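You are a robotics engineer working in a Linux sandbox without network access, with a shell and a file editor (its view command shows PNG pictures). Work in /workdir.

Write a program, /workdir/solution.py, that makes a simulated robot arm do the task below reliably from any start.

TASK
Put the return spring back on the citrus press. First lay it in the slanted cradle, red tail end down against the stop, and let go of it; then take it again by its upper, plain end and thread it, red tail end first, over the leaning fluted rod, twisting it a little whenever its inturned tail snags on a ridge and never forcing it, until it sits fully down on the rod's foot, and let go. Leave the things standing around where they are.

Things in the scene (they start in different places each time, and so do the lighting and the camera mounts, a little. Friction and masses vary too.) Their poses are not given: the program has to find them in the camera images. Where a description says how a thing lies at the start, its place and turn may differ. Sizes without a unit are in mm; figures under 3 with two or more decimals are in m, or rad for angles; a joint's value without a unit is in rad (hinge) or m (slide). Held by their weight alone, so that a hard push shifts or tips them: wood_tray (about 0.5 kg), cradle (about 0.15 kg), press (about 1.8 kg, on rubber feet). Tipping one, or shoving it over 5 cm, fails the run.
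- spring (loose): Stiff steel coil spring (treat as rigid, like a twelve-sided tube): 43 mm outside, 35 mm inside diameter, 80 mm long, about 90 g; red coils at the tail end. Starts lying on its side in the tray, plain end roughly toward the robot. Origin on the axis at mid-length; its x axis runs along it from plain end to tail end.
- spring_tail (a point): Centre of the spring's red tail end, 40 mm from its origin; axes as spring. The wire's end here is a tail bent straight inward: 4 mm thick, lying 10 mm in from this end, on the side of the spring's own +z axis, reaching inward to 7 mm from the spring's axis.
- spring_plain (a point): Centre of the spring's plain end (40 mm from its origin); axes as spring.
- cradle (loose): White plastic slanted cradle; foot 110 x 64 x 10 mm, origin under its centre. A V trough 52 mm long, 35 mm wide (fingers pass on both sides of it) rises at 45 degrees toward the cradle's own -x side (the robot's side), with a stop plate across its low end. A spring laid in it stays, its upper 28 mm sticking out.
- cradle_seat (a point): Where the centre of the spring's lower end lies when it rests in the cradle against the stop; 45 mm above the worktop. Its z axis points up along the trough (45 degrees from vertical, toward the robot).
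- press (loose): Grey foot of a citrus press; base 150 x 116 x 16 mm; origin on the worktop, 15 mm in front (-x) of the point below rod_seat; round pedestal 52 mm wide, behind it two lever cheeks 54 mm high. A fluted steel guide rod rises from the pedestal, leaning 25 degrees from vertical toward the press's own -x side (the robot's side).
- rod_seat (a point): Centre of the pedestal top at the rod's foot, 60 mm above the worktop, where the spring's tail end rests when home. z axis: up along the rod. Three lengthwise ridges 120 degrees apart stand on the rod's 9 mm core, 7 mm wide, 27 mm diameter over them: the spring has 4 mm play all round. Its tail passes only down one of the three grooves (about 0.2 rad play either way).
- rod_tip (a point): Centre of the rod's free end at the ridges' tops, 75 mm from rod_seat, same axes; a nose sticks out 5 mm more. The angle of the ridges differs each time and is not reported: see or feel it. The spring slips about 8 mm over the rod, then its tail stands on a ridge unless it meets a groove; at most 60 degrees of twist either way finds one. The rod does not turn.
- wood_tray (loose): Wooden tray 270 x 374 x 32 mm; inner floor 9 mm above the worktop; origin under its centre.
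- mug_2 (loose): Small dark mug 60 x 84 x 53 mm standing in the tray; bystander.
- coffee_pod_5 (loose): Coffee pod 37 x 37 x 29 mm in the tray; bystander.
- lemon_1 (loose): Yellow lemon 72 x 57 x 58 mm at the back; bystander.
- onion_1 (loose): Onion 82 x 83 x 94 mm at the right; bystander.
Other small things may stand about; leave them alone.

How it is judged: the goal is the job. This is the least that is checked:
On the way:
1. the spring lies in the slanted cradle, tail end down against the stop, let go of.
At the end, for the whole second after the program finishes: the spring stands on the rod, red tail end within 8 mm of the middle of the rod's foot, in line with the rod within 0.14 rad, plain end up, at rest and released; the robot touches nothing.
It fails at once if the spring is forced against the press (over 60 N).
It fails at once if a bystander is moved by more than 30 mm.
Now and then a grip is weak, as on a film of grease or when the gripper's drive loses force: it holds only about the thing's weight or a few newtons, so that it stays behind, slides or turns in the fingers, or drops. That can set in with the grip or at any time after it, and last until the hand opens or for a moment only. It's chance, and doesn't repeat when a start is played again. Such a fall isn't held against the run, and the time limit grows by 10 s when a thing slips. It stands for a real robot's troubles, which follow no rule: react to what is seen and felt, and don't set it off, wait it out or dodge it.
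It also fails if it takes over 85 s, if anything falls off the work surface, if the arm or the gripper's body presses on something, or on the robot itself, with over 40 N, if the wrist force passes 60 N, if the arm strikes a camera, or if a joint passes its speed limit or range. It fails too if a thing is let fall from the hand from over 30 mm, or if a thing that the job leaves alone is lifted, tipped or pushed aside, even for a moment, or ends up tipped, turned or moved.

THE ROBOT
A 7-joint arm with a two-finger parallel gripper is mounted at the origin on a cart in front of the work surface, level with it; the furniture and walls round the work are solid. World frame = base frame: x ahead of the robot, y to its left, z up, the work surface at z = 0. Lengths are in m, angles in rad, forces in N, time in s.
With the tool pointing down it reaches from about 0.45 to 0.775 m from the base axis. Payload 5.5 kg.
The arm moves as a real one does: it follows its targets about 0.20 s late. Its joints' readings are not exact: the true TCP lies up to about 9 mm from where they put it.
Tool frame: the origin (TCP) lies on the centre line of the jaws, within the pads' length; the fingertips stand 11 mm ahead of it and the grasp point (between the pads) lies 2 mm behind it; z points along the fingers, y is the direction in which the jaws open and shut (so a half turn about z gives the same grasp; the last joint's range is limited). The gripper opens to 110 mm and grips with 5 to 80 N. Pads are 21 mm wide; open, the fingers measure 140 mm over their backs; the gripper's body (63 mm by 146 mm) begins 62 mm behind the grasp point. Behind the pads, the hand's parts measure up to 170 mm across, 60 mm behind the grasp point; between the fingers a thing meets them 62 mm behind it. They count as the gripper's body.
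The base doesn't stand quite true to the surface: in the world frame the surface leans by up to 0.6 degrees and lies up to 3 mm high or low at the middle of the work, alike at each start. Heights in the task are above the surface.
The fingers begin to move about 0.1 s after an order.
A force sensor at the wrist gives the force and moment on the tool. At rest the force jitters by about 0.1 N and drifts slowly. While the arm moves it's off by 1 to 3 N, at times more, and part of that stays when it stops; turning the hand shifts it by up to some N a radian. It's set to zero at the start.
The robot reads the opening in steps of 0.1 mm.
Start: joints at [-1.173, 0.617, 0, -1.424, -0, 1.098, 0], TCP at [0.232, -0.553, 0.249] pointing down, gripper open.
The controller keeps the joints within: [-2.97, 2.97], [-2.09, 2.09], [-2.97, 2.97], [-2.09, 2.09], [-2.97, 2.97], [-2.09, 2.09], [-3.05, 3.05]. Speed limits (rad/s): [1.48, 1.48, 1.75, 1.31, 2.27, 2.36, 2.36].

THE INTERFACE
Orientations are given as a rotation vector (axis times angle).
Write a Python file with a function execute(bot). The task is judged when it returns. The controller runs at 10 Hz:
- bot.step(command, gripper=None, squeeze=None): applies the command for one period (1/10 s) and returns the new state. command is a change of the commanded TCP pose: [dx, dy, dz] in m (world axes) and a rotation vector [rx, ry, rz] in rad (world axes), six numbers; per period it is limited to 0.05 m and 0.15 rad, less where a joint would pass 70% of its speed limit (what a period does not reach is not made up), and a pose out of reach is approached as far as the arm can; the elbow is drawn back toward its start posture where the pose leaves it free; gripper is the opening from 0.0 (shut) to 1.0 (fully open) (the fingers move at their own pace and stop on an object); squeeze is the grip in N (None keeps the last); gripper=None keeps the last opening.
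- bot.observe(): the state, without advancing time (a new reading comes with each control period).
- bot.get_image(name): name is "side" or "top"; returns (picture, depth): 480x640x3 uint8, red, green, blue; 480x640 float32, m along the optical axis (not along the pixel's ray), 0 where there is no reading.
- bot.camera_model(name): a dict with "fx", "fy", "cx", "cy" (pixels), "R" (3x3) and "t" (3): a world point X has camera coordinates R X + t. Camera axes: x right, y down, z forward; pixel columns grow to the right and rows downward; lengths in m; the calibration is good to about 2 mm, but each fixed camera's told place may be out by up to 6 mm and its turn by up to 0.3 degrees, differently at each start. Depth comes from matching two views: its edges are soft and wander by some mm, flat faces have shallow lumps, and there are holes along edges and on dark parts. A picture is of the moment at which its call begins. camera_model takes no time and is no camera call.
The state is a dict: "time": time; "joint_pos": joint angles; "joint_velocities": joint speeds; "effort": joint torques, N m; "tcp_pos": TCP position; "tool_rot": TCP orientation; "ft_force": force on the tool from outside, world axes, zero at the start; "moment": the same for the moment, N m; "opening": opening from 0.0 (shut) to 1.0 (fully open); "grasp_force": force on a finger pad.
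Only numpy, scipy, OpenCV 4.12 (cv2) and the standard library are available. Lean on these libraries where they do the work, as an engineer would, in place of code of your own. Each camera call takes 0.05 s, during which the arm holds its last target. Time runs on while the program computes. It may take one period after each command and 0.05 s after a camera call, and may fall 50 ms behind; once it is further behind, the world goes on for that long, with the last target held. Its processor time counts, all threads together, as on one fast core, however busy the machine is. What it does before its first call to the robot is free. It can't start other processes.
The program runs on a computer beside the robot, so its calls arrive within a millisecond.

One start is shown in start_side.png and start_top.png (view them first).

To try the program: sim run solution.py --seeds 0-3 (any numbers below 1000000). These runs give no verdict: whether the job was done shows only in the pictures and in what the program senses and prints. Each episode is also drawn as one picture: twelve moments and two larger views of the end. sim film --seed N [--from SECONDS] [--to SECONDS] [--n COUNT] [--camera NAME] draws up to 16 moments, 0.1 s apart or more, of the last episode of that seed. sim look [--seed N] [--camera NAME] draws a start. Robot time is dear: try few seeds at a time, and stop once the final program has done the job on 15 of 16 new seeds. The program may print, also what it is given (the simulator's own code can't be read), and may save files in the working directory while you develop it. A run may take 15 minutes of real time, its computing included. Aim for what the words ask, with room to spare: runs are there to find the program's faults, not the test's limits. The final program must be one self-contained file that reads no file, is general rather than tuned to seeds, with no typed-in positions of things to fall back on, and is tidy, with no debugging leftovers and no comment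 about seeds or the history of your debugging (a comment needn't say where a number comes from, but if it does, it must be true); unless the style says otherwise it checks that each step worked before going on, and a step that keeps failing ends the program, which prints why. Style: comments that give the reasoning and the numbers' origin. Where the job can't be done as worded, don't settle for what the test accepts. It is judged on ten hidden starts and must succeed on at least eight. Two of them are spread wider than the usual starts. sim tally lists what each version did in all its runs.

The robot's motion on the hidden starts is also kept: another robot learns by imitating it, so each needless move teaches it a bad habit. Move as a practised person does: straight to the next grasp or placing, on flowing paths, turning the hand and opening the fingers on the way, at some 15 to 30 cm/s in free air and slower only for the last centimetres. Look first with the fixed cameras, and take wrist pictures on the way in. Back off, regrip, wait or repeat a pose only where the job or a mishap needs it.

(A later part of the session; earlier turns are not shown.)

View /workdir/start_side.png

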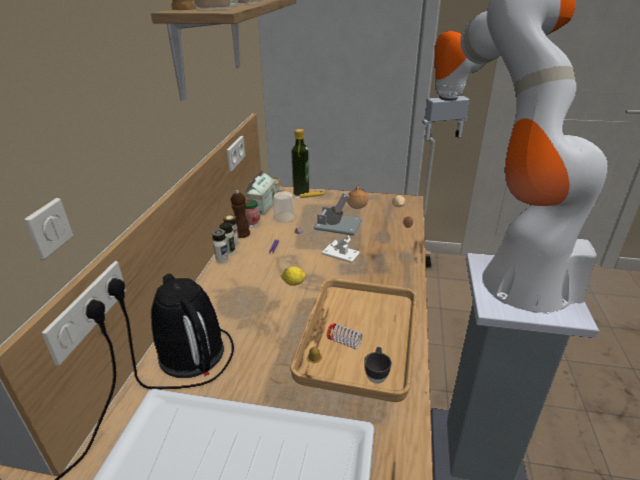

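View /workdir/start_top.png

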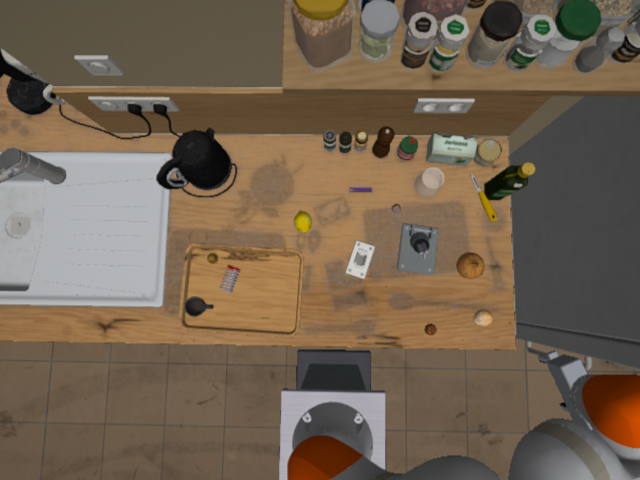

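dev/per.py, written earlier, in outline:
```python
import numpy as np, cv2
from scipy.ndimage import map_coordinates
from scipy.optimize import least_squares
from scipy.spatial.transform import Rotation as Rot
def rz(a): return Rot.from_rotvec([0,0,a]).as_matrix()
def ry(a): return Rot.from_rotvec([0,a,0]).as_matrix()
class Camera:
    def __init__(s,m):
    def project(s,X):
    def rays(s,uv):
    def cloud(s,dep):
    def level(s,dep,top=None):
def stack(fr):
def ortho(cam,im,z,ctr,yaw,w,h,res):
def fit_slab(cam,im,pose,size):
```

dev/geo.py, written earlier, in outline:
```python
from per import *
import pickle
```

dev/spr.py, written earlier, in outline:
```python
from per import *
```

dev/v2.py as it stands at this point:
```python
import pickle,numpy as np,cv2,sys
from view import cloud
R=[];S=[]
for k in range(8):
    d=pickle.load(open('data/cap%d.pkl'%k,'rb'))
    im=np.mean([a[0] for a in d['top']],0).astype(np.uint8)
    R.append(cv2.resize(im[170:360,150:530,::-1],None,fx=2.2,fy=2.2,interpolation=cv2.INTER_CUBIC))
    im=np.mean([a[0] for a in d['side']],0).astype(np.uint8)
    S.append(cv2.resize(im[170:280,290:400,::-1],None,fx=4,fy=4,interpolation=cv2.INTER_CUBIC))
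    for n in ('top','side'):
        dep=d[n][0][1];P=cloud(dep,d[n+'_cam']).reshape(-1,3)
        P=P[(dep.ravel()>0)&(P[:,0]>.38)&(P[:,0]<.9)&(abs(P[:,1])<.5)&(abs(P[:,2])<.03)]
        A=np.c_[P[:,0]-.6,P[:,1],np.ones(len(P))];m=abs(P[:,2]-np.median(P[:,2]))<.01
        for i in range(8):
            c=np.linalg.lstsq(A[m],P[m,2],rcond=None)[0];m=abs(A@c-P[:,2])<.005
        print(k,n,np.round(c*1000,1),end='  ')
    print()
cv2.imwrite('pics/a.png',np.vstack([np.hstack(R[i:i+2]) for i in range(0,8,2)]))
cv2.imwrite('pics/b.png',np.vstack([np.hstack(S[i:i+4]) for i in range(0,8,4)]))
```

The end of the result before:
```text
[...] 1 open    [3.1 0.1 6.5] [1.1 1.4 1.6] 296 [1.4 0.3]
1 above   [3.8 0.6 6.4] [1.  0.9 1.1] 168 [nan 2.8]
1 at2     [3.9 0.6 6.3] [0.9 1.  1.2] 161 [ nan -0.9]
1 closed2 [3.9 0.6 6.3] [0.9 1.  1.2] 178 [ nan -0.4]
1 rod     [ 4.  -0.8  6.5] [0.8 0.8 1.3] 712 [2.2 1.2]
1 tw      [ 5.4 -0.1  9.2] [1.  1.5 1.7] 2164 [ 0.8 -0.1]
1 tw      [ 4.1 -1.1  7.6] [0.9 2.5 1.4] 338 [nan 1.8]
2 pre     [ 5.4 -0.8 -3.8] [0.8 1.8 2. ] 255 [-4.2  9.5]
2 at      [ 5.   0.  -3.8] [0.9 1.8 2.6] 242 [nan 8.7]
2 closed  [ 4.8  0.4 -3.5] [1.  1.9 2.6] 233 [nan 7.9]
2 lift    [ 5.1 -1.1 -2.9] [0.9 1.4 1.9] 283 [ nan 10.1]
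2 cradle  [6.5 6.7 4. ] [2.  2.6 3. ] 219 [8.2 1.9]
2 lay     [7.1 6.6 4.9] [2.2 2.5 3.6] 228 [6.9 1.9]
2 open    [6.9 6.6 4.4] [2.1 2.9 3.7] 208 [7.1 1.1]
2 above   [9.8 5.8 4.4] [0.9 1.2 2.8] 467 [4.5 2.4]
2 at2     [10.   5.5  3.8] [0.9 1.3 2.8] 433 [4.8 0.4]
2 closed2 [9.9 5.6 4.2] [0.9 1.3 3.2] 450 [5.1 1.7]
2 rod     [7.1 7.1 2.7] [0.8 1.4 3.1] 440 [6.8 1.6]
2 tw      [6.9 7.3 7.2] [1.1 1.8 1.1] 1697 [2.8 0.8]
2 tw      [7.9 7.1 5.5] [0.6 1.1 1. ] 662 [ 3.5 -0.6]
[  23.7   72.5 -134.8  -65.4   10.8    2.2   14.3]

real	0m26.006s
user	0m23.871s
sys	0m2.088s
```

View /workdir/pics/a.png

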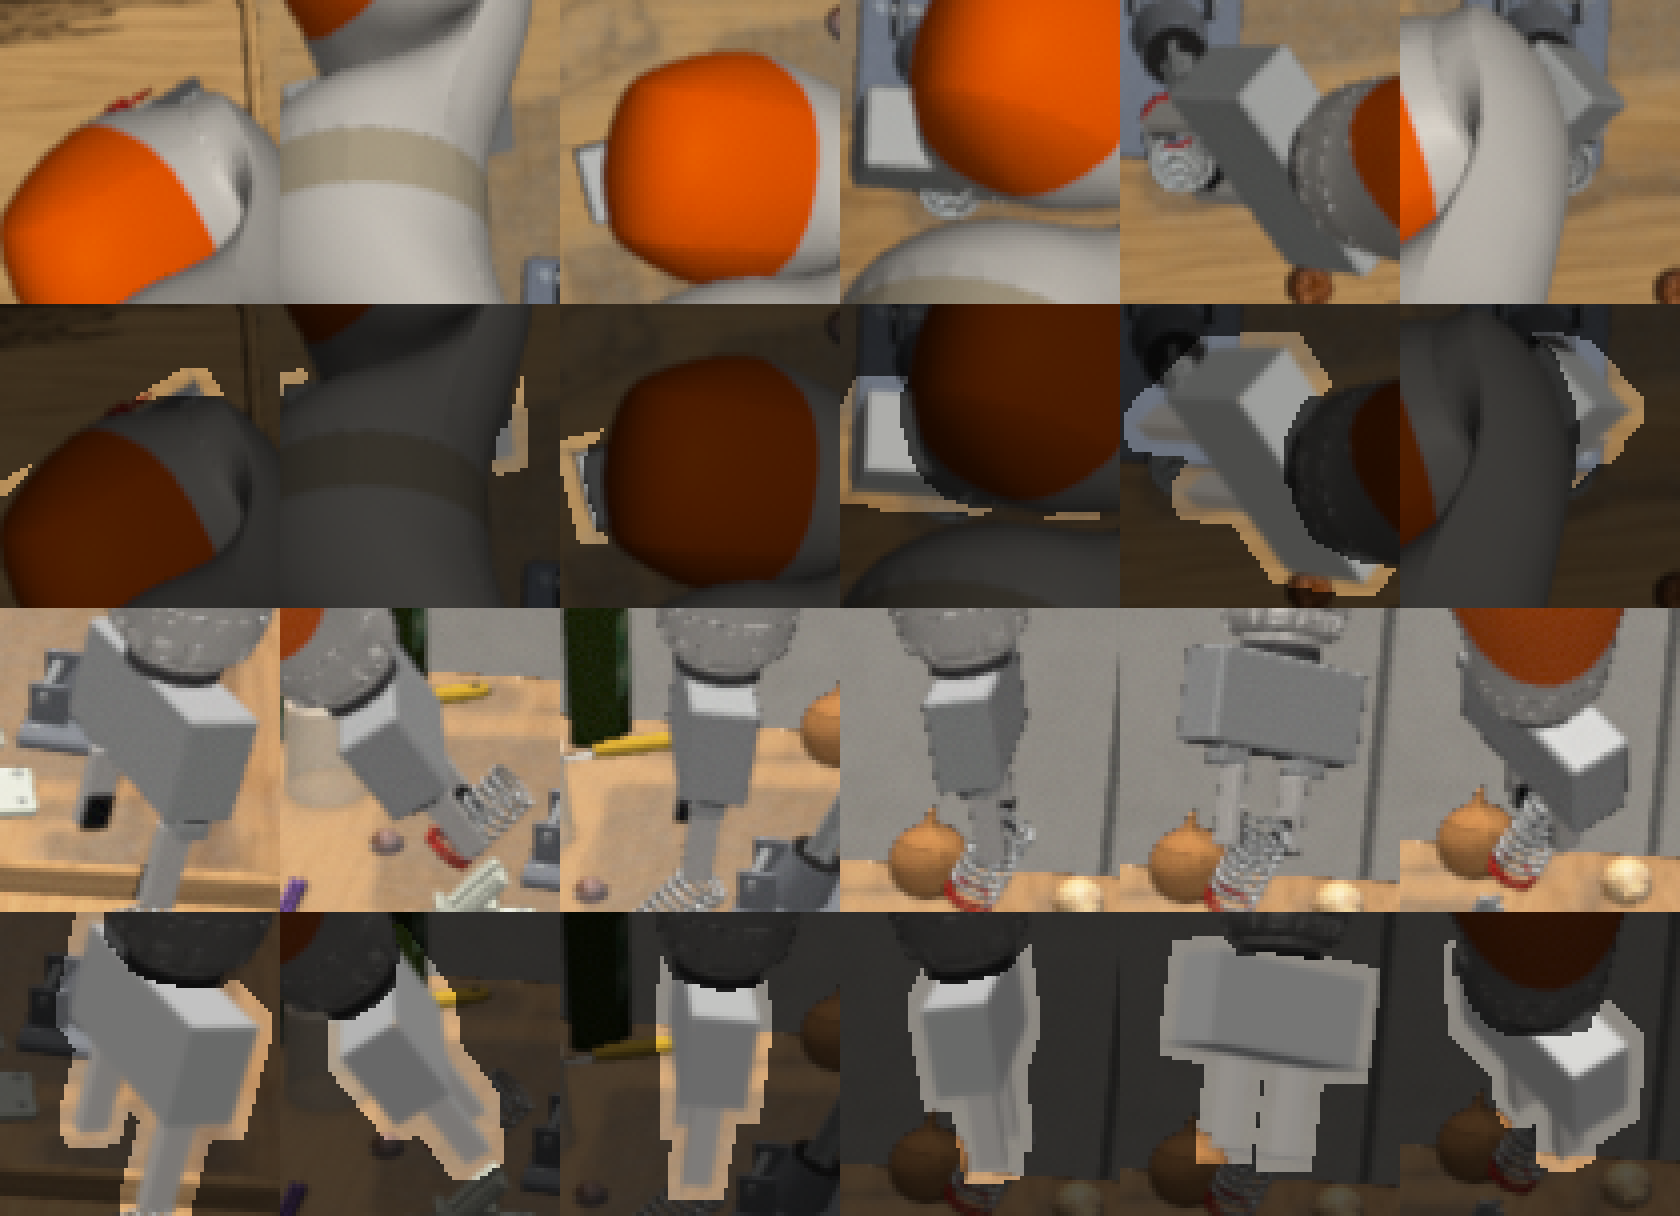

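```bash
cd /workdir; cat > dev/coil.py <<'E'
from per import *
from geo import side_offset
from spr import find_spring
import pickle,glob
np.set_printoptions(precision=1,suppress=True,linewidth=170)
def wire(G,hand):
    pitch,xr,ph,xe,x1,x0=G[:6]
    x=np.linspace(x0,x1,260); a=hand*(x-.03)/pitch*2*np.pi+ph*100
    seg=[np.c_[x,-.0195*np.sin(a),.0195*np.cos(a)]]; red=[np.clip((x-xr)/.001+.5,0,1)]
    a=np.linspace(0,2*np.pi,37)
    for s in(-1,1): seg.append(np.c_[0*a+s*xe,.0195*np.sin(a),.0195*np.cos(a)]); red.append(0*a+(s>0))
    t=np.linspace(.007,.0195,5); seg.append(np.c_[0*t+.03,0*t,t]); red.append(0*t+1)
    return np.vstack([s[:-1] for s in seg]),np.vstack([s[1:] for s in seg]),np.concatenate([r[1:] for r in red])
def render(cam,W,p,R,box,B,G,sig=.6):
    A,Bq,red=W; u0,v0,w,h=box
    a,b=cam.project(A@R.T+p),cam.project(Bq@R.T+p); m=(a+b)/2-[u0,v0]
    k=447/((p-cam.eye)@cam.R[2]); area=(np.linalg.norm(a-b,axis=1)*.85+.15*k*np.linalg.norm(A-Bq,axis=1))*k*G[6]
    gu=np.exp(-.5*((np.arange(w)-m[:,:1])/sig)**2); gv=np.exp(-.5*((np.arange(h)-m[:,1:])/sig)**2)*(area/(2*np.pi*sig**2))[:,None]
    view=(cam.eye-p)@R; front=np.clip((A[:,1:]@view[1:])/np.linalg.norm(view[1:])/.008+.5,0,1)
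    I=B
    for L,sh in((1-front,1),(front,1)):
        r=(gv*(L*red)[:,None]).T@gu; s=(gv*(L*(1-red))[:,None]).T@gu; n=np.maximum(r+s,1)
        I=I*(1-(r+s)/n)[...,None]+(r/n)[...,None]*np.array([G[8],.1*G[8],.09*G[8]])*1e4+(s/n)[...,None]*G[7]*1e4*np.array([1,1,1.04])
    return I
M=np.array([[.2,.2,.2],[.7,-.7,0],[.4,.4,-.8]]).T
if __name__=='__main__':
  data=[]
  for k in range(8):
    d=pickle.load(open('data/cap%d.pkl'%k,'rb'))
    cam=Camera(d['top_cam']); im,dep=stack(d['top']); cam.level(dep)
    sc=Camera(d['side_cam']); sim,sdep=stack(d['side']); sc.level(sdep,cam)
    o={nm:fit_slab(cam,im,p,SZ[nm])[0] for nm,p in rough(cam,im,dep).items()}
    sc.eye-=(side_offset(sc,sim,o['cradle'],SZ['cradle'])+side_offset(sc,sim,o['press'],SZ['press'])+[0,.0065,0])/2
    q=find_spring(cam,im,dep); V=[]; p=np.r_[q[:2],.0305]
    for c,I in((cam,im),(sc,sim)):
        uv=c.project(wire([.01,0,0,.04,.04,-.04],1)[0]@rz(q[2]).T*1.15+p); m=np.zeros((480,640),np.uint8); cv2.fillConvexPoly(m,cv2.convexHull(uv.round().astype(np.int32)),1); m=cv2.dilate(m,np.ones((5,5)))
        box=cv2.boundingRect(m); B=cv2.inpaint(I.astype(np.uint8),m,3,cv2.INPAINT_TELEA).astype(float); sl=np.s_[box[1]:box[1]+box[3],box[0]:box[0]+box[2]]
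        V.append((c,box,I[sl],B[sl]))
    data.append((q,V))
  def res(x,G,hand,q,V,sig=.6,out=None):
    R=rz(q[2]+x[2]/40)@Rot.from_rotvec([x[3]/10,0,0]).as_matrix(); p=np.r_[q[:2]+x[:2]/1e3,.0305]; W=wire(G,hand); r=[]
    for i,(c,box,I,B) in enumerate(V):
        J=render(c,W,p+i*np.array([x[4],x[5],0])/1e3,R,box,B,G,sig); r.append(((I-J)@M).ravel())
        if out is not None: out+=[cv2.resize(cv2.copyMakeBorder(a.clip(0,255).astype(np.uint8),0,60,0,60,0)[:44,:44],None,fx=5,fy=5,interpolation=cv2.INTER_CUBIC) for a in(I,J)]
    return np.concatenate(r)
  best=[]
  for hand in(1,-1):
   for pitch in(.0095,.0105):
    for ph in(0,.0157,.0314,-.0157):
     G=np.array([pitch,.031,ph,.038,.037,-.037,.004,.016,.016])
     best.append((sum(least_squares(lambda x:np.r_[res(x,G,hand,*d),x[3]*30],np.zeros(6),max_nfev=8).cost for d in data[:3]),hand,G)); print(best[-1][0].round(),hand,pitch,ph)
  _,hand,G=min(best,key=lambda b:b[0]); X=np.zeros((8,6))
  for it in range(6):
    H=0;g=0;cost=0
    for i,d in enumerate(data):
        o=least_squares(lambda x:res(x,G,hand,*d),X[i],max_nfev=10); X[i]=o.x; r=o.fun; cost+=o.cost
        JG=np.array([(res(o.x,G+e,hand,*d)-r)/1e-5 for e in np.eye(9)*1e-5]).T; JG-=o.jac@np.linalg.lstsq(o.jac,JG,rcond=None)[0]; H=H+JG.T@JG; g=g+JG.T@r
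    G=G-np.linalg.solve(H+np.eye(9)*1e9,g); print(cost,(G*1e3).round(2).tolist())
  print(X); P=[]
  for i,d in enumerate(data): o=[]; res(X[i],G,hand,*d,out=o); P.append(np.vstack(o))
  cv2.imwrite('pics/a.png',np.hstack(P)[...,::-1])
E
time OMP_NUM_THREADS=1 python3 dev/coil.py 2>&1 | grep -v -i -e warn -e grey=
```

View /workdir/pics/a.png

```text
1593639.0 1 0.0095 0
1695192.0 1 0.0095 0.0157
1144591.0 1 0.0095 0.0314
1155065.0 1 0.0095 -0.0157
1983370.0 1 0.0105 0
1409801.0 1 0.0105 0.0157
1267698.0 1 0.0105 0.0314
1524195.0 1 0.0105 -0.0157
1646297.0 -1 0.0095 0
1529195.0 -1 0.0095 0.0157
1538407.0 -1 0.0095 0.0314
1762221.0 -1 0.0095 -0.0157
1700128.0 -1 0.0105 0
1685311.0 -1 0.0105 0.0157
1702661.0 -1 0.0105 0.0314
1753179.0 -1 0.0105 -0.0157
3267040.7310816813 [9.54, 30.63, 33.14, 37.41, 36.75, -37.42, 3.43, 13.59, 11.94]
1743231.5843391393 [9.57, 30.28, 34.96, 36.79, 36.49, -37.81, 3.28, 13.32, 11.56]
1593483.5552470966 [9.59, 30.05, 36.54, 36.35, 36.27, -38.13, 3.29, 13.31, 11.54]
1529108.450596989 [9.62, 29.95, 37.34, 36.08, 36.14, -38.29, 3.32, 13.3, 11.54]
1505296.851278787 [9.63, 29.93, 37.63, 35.95, 36.1, -38.36, 3.34, 13.3, 11.53]
1499714.1743764738 [9.64, 29.94, 37.76, 35.91, 36.09, -38.35, 3.35, 13.3, 11.53]
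[[-0.  -0.3  0.3  0.4  0.7  1. ]
 [-0.3 -1.  -1.2  2.6 -1.8  2.6]
 [ 0.2 -1.4  0.1  1.4 -2.9  0.3]
 [-0.3  0.2 -1.7  0.5 -1.   3.7]
 [ 2.7 -1.3  0.2 -0.5  2.2  1.1]
 [ 0.6 -0.4 -0.4 -0.8 -3.2  0.7]
 [-0.2  0.1 -0.1  1.2 -3.9  1.1]
 [ 1.8 -1.6 -0.2 -0.1 -0.3  0.7]]

real	0m8.210s
user	0m7.735s
sys	0m0.447s
```

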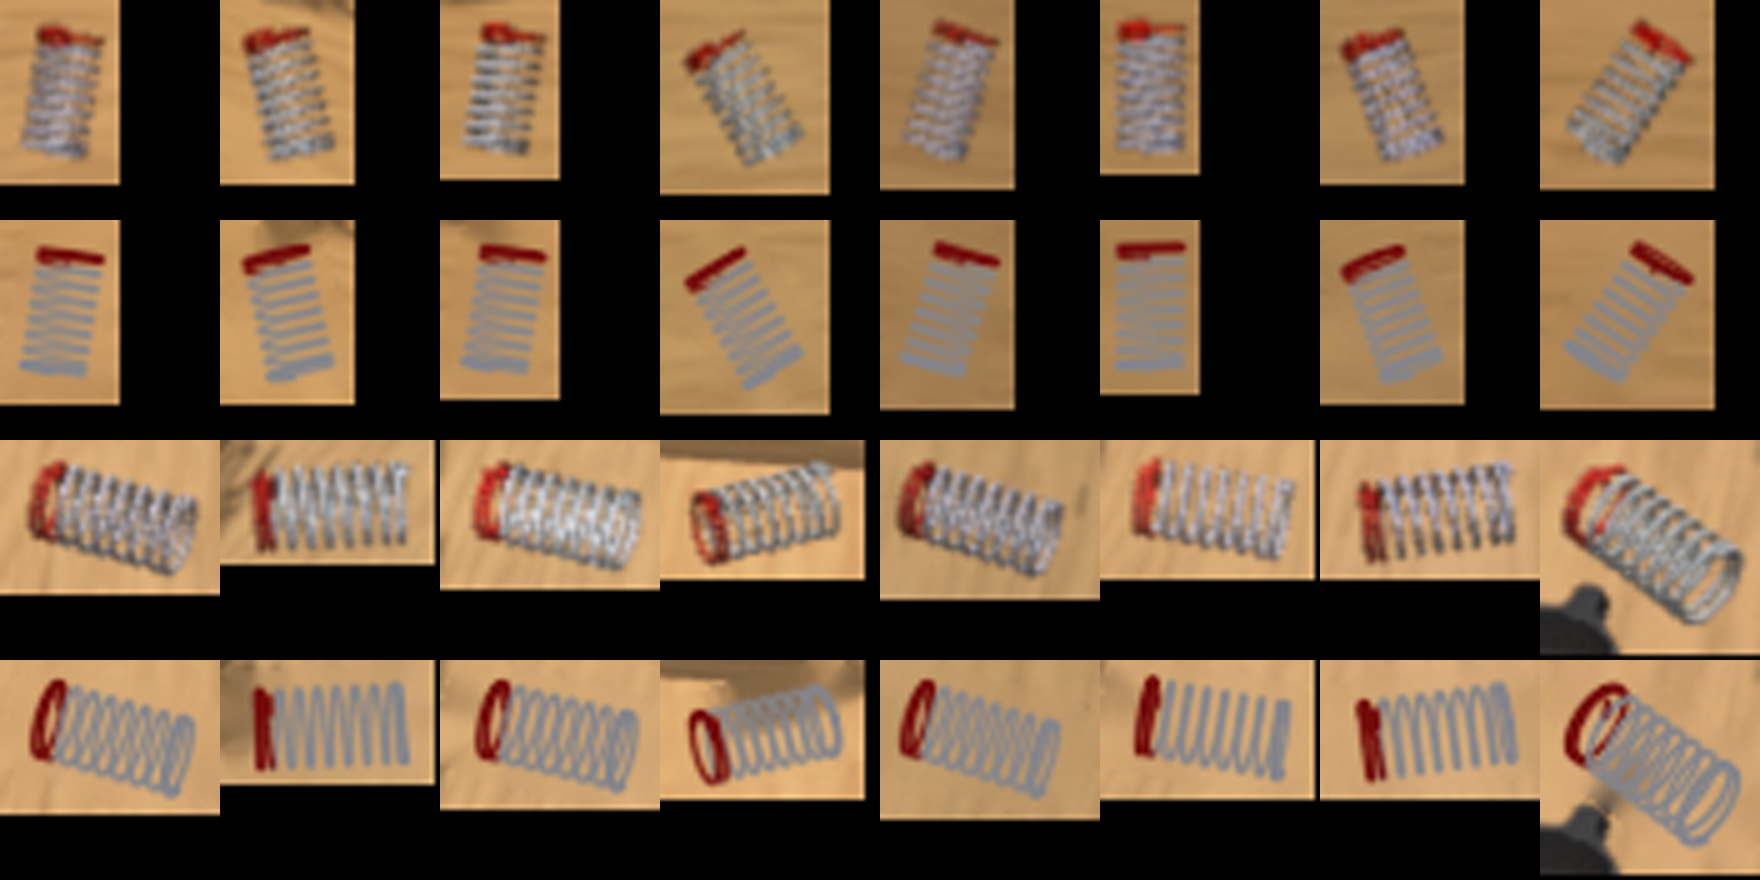

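```bash
cd /workdir; cat > dev/reg.py <<'E'
from per import *
from geo import side_offset
import pickle,time
np.set_printoptions(precision=1,suppress=True,linewidth=170)
def register(cam,im,dep,sc,sim,sdep,show=None):
    res=.003; a,b=np.mgrid[.34:.85:res,-.5:.5:res]; X=np.stack([a,b,0*a],-1); T=[];ok=np.ones(a.shape,bool)
    for c,I,D in((cam,im,dep),(sc,sim,sdep)):
        uv=c.project(X).astype(np.float32); z=cv2.medianBlur(c.cloud(D)[...,2].astype(np.float32),5)
        T.append(cv2.remap(np.log((I[...,0]+5)/(I[...,2]+5))-np.log(I[...,1]+5)*-.5,uv[...,0],uv[...,1],cv2.INTER_LINEAR).astype(np.float32))
        ok&=abs(cv2.remap(z,uv[...,0],uv[...,1],cv2.INTER_NEAREST))<.005
    ok=cv2.erode(cv2.morphologyEx(ok.astype(np.uint8),cv2.MORPH_CLOSE,np.ones((3,3))),np.ones((9,9))); w=ok.astype(np.float32)
    def sm(t,s): return cv2.GaussianBlur(t*w,(0,0),s)/(cv2.GaussianBlur(w,(0,0),s)+1e-6)
    T=[cv2.GaussianBlur(t,(0,0),1.2 if i==0 else .8)-sm(t,8) for i,t in enumerate(T)]
    T=[np.clip(t,-.15,.15) for t in T]
    W=np.eye(2,3,dtype=np.float32)
    for g in(9,1): cc,W=cv2.findTransformECC(T[0]*cv2.dilate(w,np.ones((5,5))),T[1],W,cv2.MOTION_EUCLIDEAN,(3,30,1e-4),ok,g)
    if show is not None: show.append(np.vstack([128+t*w*800 for t in T]))
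    return lambda p:((W@np.r_[(p[1]+.5)/res,(p[0]-.34)/res,1])[::-1]*res+[.34,-.5]-p[:2]),cc,W[1,0]
if __name__=='__main__':
  sh=[]
  for k in range(8):
    d=pickle.load(open('data/cap%d.pkl'%k,'rb'))
    cam=Camera(d['top_cam']); im,dep=stack(d['top']); cam.level(dep)
    sc=Camera(d['side_cam']); sim,sdep=stack(d['side']); sc.level(sdep,cam)
    t=time.time(); f,cc,yaw=register(cam,im,dep,sc,sim,sdep,sh); t=time.time()-t
    o={nm:fit_slab(cam,im,p,SZ[nm])[0] for nm,p in rough(cam,im,dep).items()}
    print(k,round(cc,2),round(yaw*1e3,1),round(t,3),[(nm,f(o[nm])*1e3,(side_offset(sc,sim,o[nm],SZ[nm])[:2]-f(o[nm]))*1e3) for nm in('cradle','press')])
  cv2.imwrite('pics/a.png',cv2.resize(np.hstack(sh[:3]).clip(0,255).astype(np.uint8),None,fx=1.7,fy=1.7))
E
OMP_NUM_THREADS=1 python3 dev/reg.py
python3 - <<'E'
s=open('/workdir/dev/coil.py').read()
a=s.index('def wire');b=s.index('    t=np.linspace(.007')
s=s[:a]+'''def wire(G,hand):
    # turn counts are scaled by 100
    t0,t1,t2,t3,tr,xa,xb=G[0]*100,G[1]*100,G[2]*100,G[3]*100,G[4]*100,G[5],G[9]
    t=np.linspace(t0,t3,280); x=np.interp(t,[t0,t1,t2,t3],[-.038,xa,xb,.038]); a=2*np.pi*t
    seg=[np.c_[x,-.0195*np.sin(a),.0195*np.cos(a)]]; red=[np.clip((t-tr)/.1+.5,0,1)]
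'''+s[b:]
s=s.replace("wire([.01,0,0,.04,.04,-.04],1)","wire(np.array([-.07,-.06,.01,.02,0,-.035,0,0,0,.035]),1)")
s=s.replace("    I=B\n","    I=B; face=abs(A[:,1:]@view[1:])/np.linalg.norm(view[1:])/.0195; shade=1+G[10]*100*(face-.7)\n")
s=s.replace("        I=I*(1-(r+s)/n)[...,None]+","        o=(r+s)/n; r=(gv*(L*red*shade)[:,None]).T@gu; s=(gv*(L*(1-red)*shade)[:,None]).T@gu\n        I=I*(1-o)[...,None]+")
s=s.replace("    r=[]\n","")
s=s.replace("J=render(c,W,p+i*np.array([x[4],x[5],0])/1e3,R,box,B,G,sig)","Gi=G.copy(); Gi[7:9]*=1+.25*i; J=render(c,W,p+i*np.array([x[4],x[5],0])/1e3,R,box,B,Gi,sig)")
a=s.index('  for hand in(1,-1)');b=s.index('  _,hand,G')
s=s[:a]+"  best=[(0,1,np.array([-.0725,-.0615,.0095,.02,.006,-.0345,.0037,.0125,.012,.0335,.003]))]\n"+s[b:]
s=s.replace('np.eye(9)','np.eye(11)').replace('range(6):\n    H','range(12):\n    H')
open('/workdir/dev/coil2.py','w').write(s.replace('pics/a.png','pics/b.png'))
E
OMP_NUM_THREADS=1 python3 dev/coil2.py 2>&1 | grep -v -i -e warn -e grey=
```

View /workdir/pics/a.png

View /workdir/pics/b.png

```text
0 0.99 3.3 0.061 [('cradle', array([-0.5,  3.5]), array([0. , 0.4])), ('press', array([-0.9,  3.9]), array([ 1.3, -8.5]))]
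1 0.98 -2.5 0.063 [('cradle', array([-4.1,  1.5]), array([-1. , -2.5])), ('press', array([-3.5,  1.7]), array([ 0.9, -9.3]))]
2 0.98 -2.8 0.066 [('cradle', array([3.4, 4.9]), array([ 0.6, -0.7])), ('press', array([3. , 4.9]), array([ 2.5, -6.9]))]
3 0.96 3.8 0.064 [('cradle', array([  3.1, -12.7]), array([ 1.3, -3. ])), ('press', array([  2.6, -12.3]), array([ 1. , -9.5]))]
4 0.98 7.0 0.06 [('cradle', array([-0.6,  5.1]), array([-0.6, -0.1])), ('press', array([-1.6,  4.3]), array([ 0.7, -7.2]))]
5 0.98 -5.7 0.064 [('cradle', array([ 6.8, -8.4]), array([ 0.1, -1.2])), ('press', array([ 8., -8.]), array([ 1.4, -9.2]))]
6 0.98 -4.0 0.06 [('cradle', array([ 1.3, -1.5]), array([ 0.8, -2.2])), ('press', array([ 1.2, -0.8]), array([ 2.7, -6.9]))]
7 0.98 3.0 0.06 [('cradle', array([0.5, 6.2]), array([ 0.4, -1.5])), ('press', array([0.9, 6.1]), array([ 2.2, -6.4]))]
1497983.2479097992 [-72.43, -60.49, 9.58, 20.06, 5.92, -33.86, 3.44, 11.26, 9.93, 33.62, 4.83]
1187326.4774537429 [-72.36, -59.5, 9.53, 20.13, 5.89, -33.07, 3.37, 11.17, 9.84, 33.65, 5.32]
1169545.3055955505 [-72.27, -58.97, 9.49, 20.2, 5.91, -32.62, 3.35, 11.15, 9.84, 33.64, 5.4]
1165170.1562944273 [-72.2, -58.84, 9.4, 20.25, 5.94, -32.54, 3.34, 11.15, 9.84, 33.55, 5.41]
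1164155.4393114012 [-72.14, -58.82, 9.35, 20.27, 5.95, -32.53, 3.34, 11.15, 9.84, 33.51, 5.4]
1163382.866915497 [-72.08, -58.81, 9.36, 20.28, 5.96, -32.51, 3.34, 11.15, 9.83, 33.51, 5.4]
1161513.979447592 [-72.02, -58.83, 9.35, 20.29, 5.97, -32.52, 3.35, 11.15, 9.83, 33.51, 5.4]
1159855.979291355 [-71.98, -58.82, 9.32, 20.28, 5.97, -32.52, 3.35, 11.15, 9.83, 33.48, 5.4]
1158493.0195920793 [-71.94, -58.82, 9.31, 20.28, 5.97, -32.52, 3.35, 11.15, 9.83, 33.48, 5.4]
1157143.2547017566 [-71.91, -58.83, 9.31, 20.27, 5.96, -32.53, 3.35, 11.15, 9.83, 33.48, 5.4]
1155894.060744053 [-71.89, -58.84, 9.3, 20.26, 5.95, -32.54, 3.35, 11.15, 9.83, 33.48, 5.4]
1155033.9379347183 [-71.86, -58.84, 9.3, 20.25, 5.95, -32.55, 3.35, 11.15, 9.83, 33.48, 5.4]
[[-0.3 -0.3  0.3 -0.7  0.5  1. ]
 [-0.8 -1.2 -0.9 -0.3 -1.8  2.5]
 [-0.1 -1.3  0.2 -0.3 -3.   0.2]
 [-0.6  0.3 -1.3  0.3 -0.9  3.3]
 [ 2.6 -1.4  0.2 -1.1  2.   1.2]
 [ 0.5 -0.5 -0.4 -1.1 -3.3  0.5]
 [-0.4 -0.   0.4  1.  -3.8  1.3]
 [ 1.7 -1.6 -0.3 -0.5 -0.4  0.9]]
```

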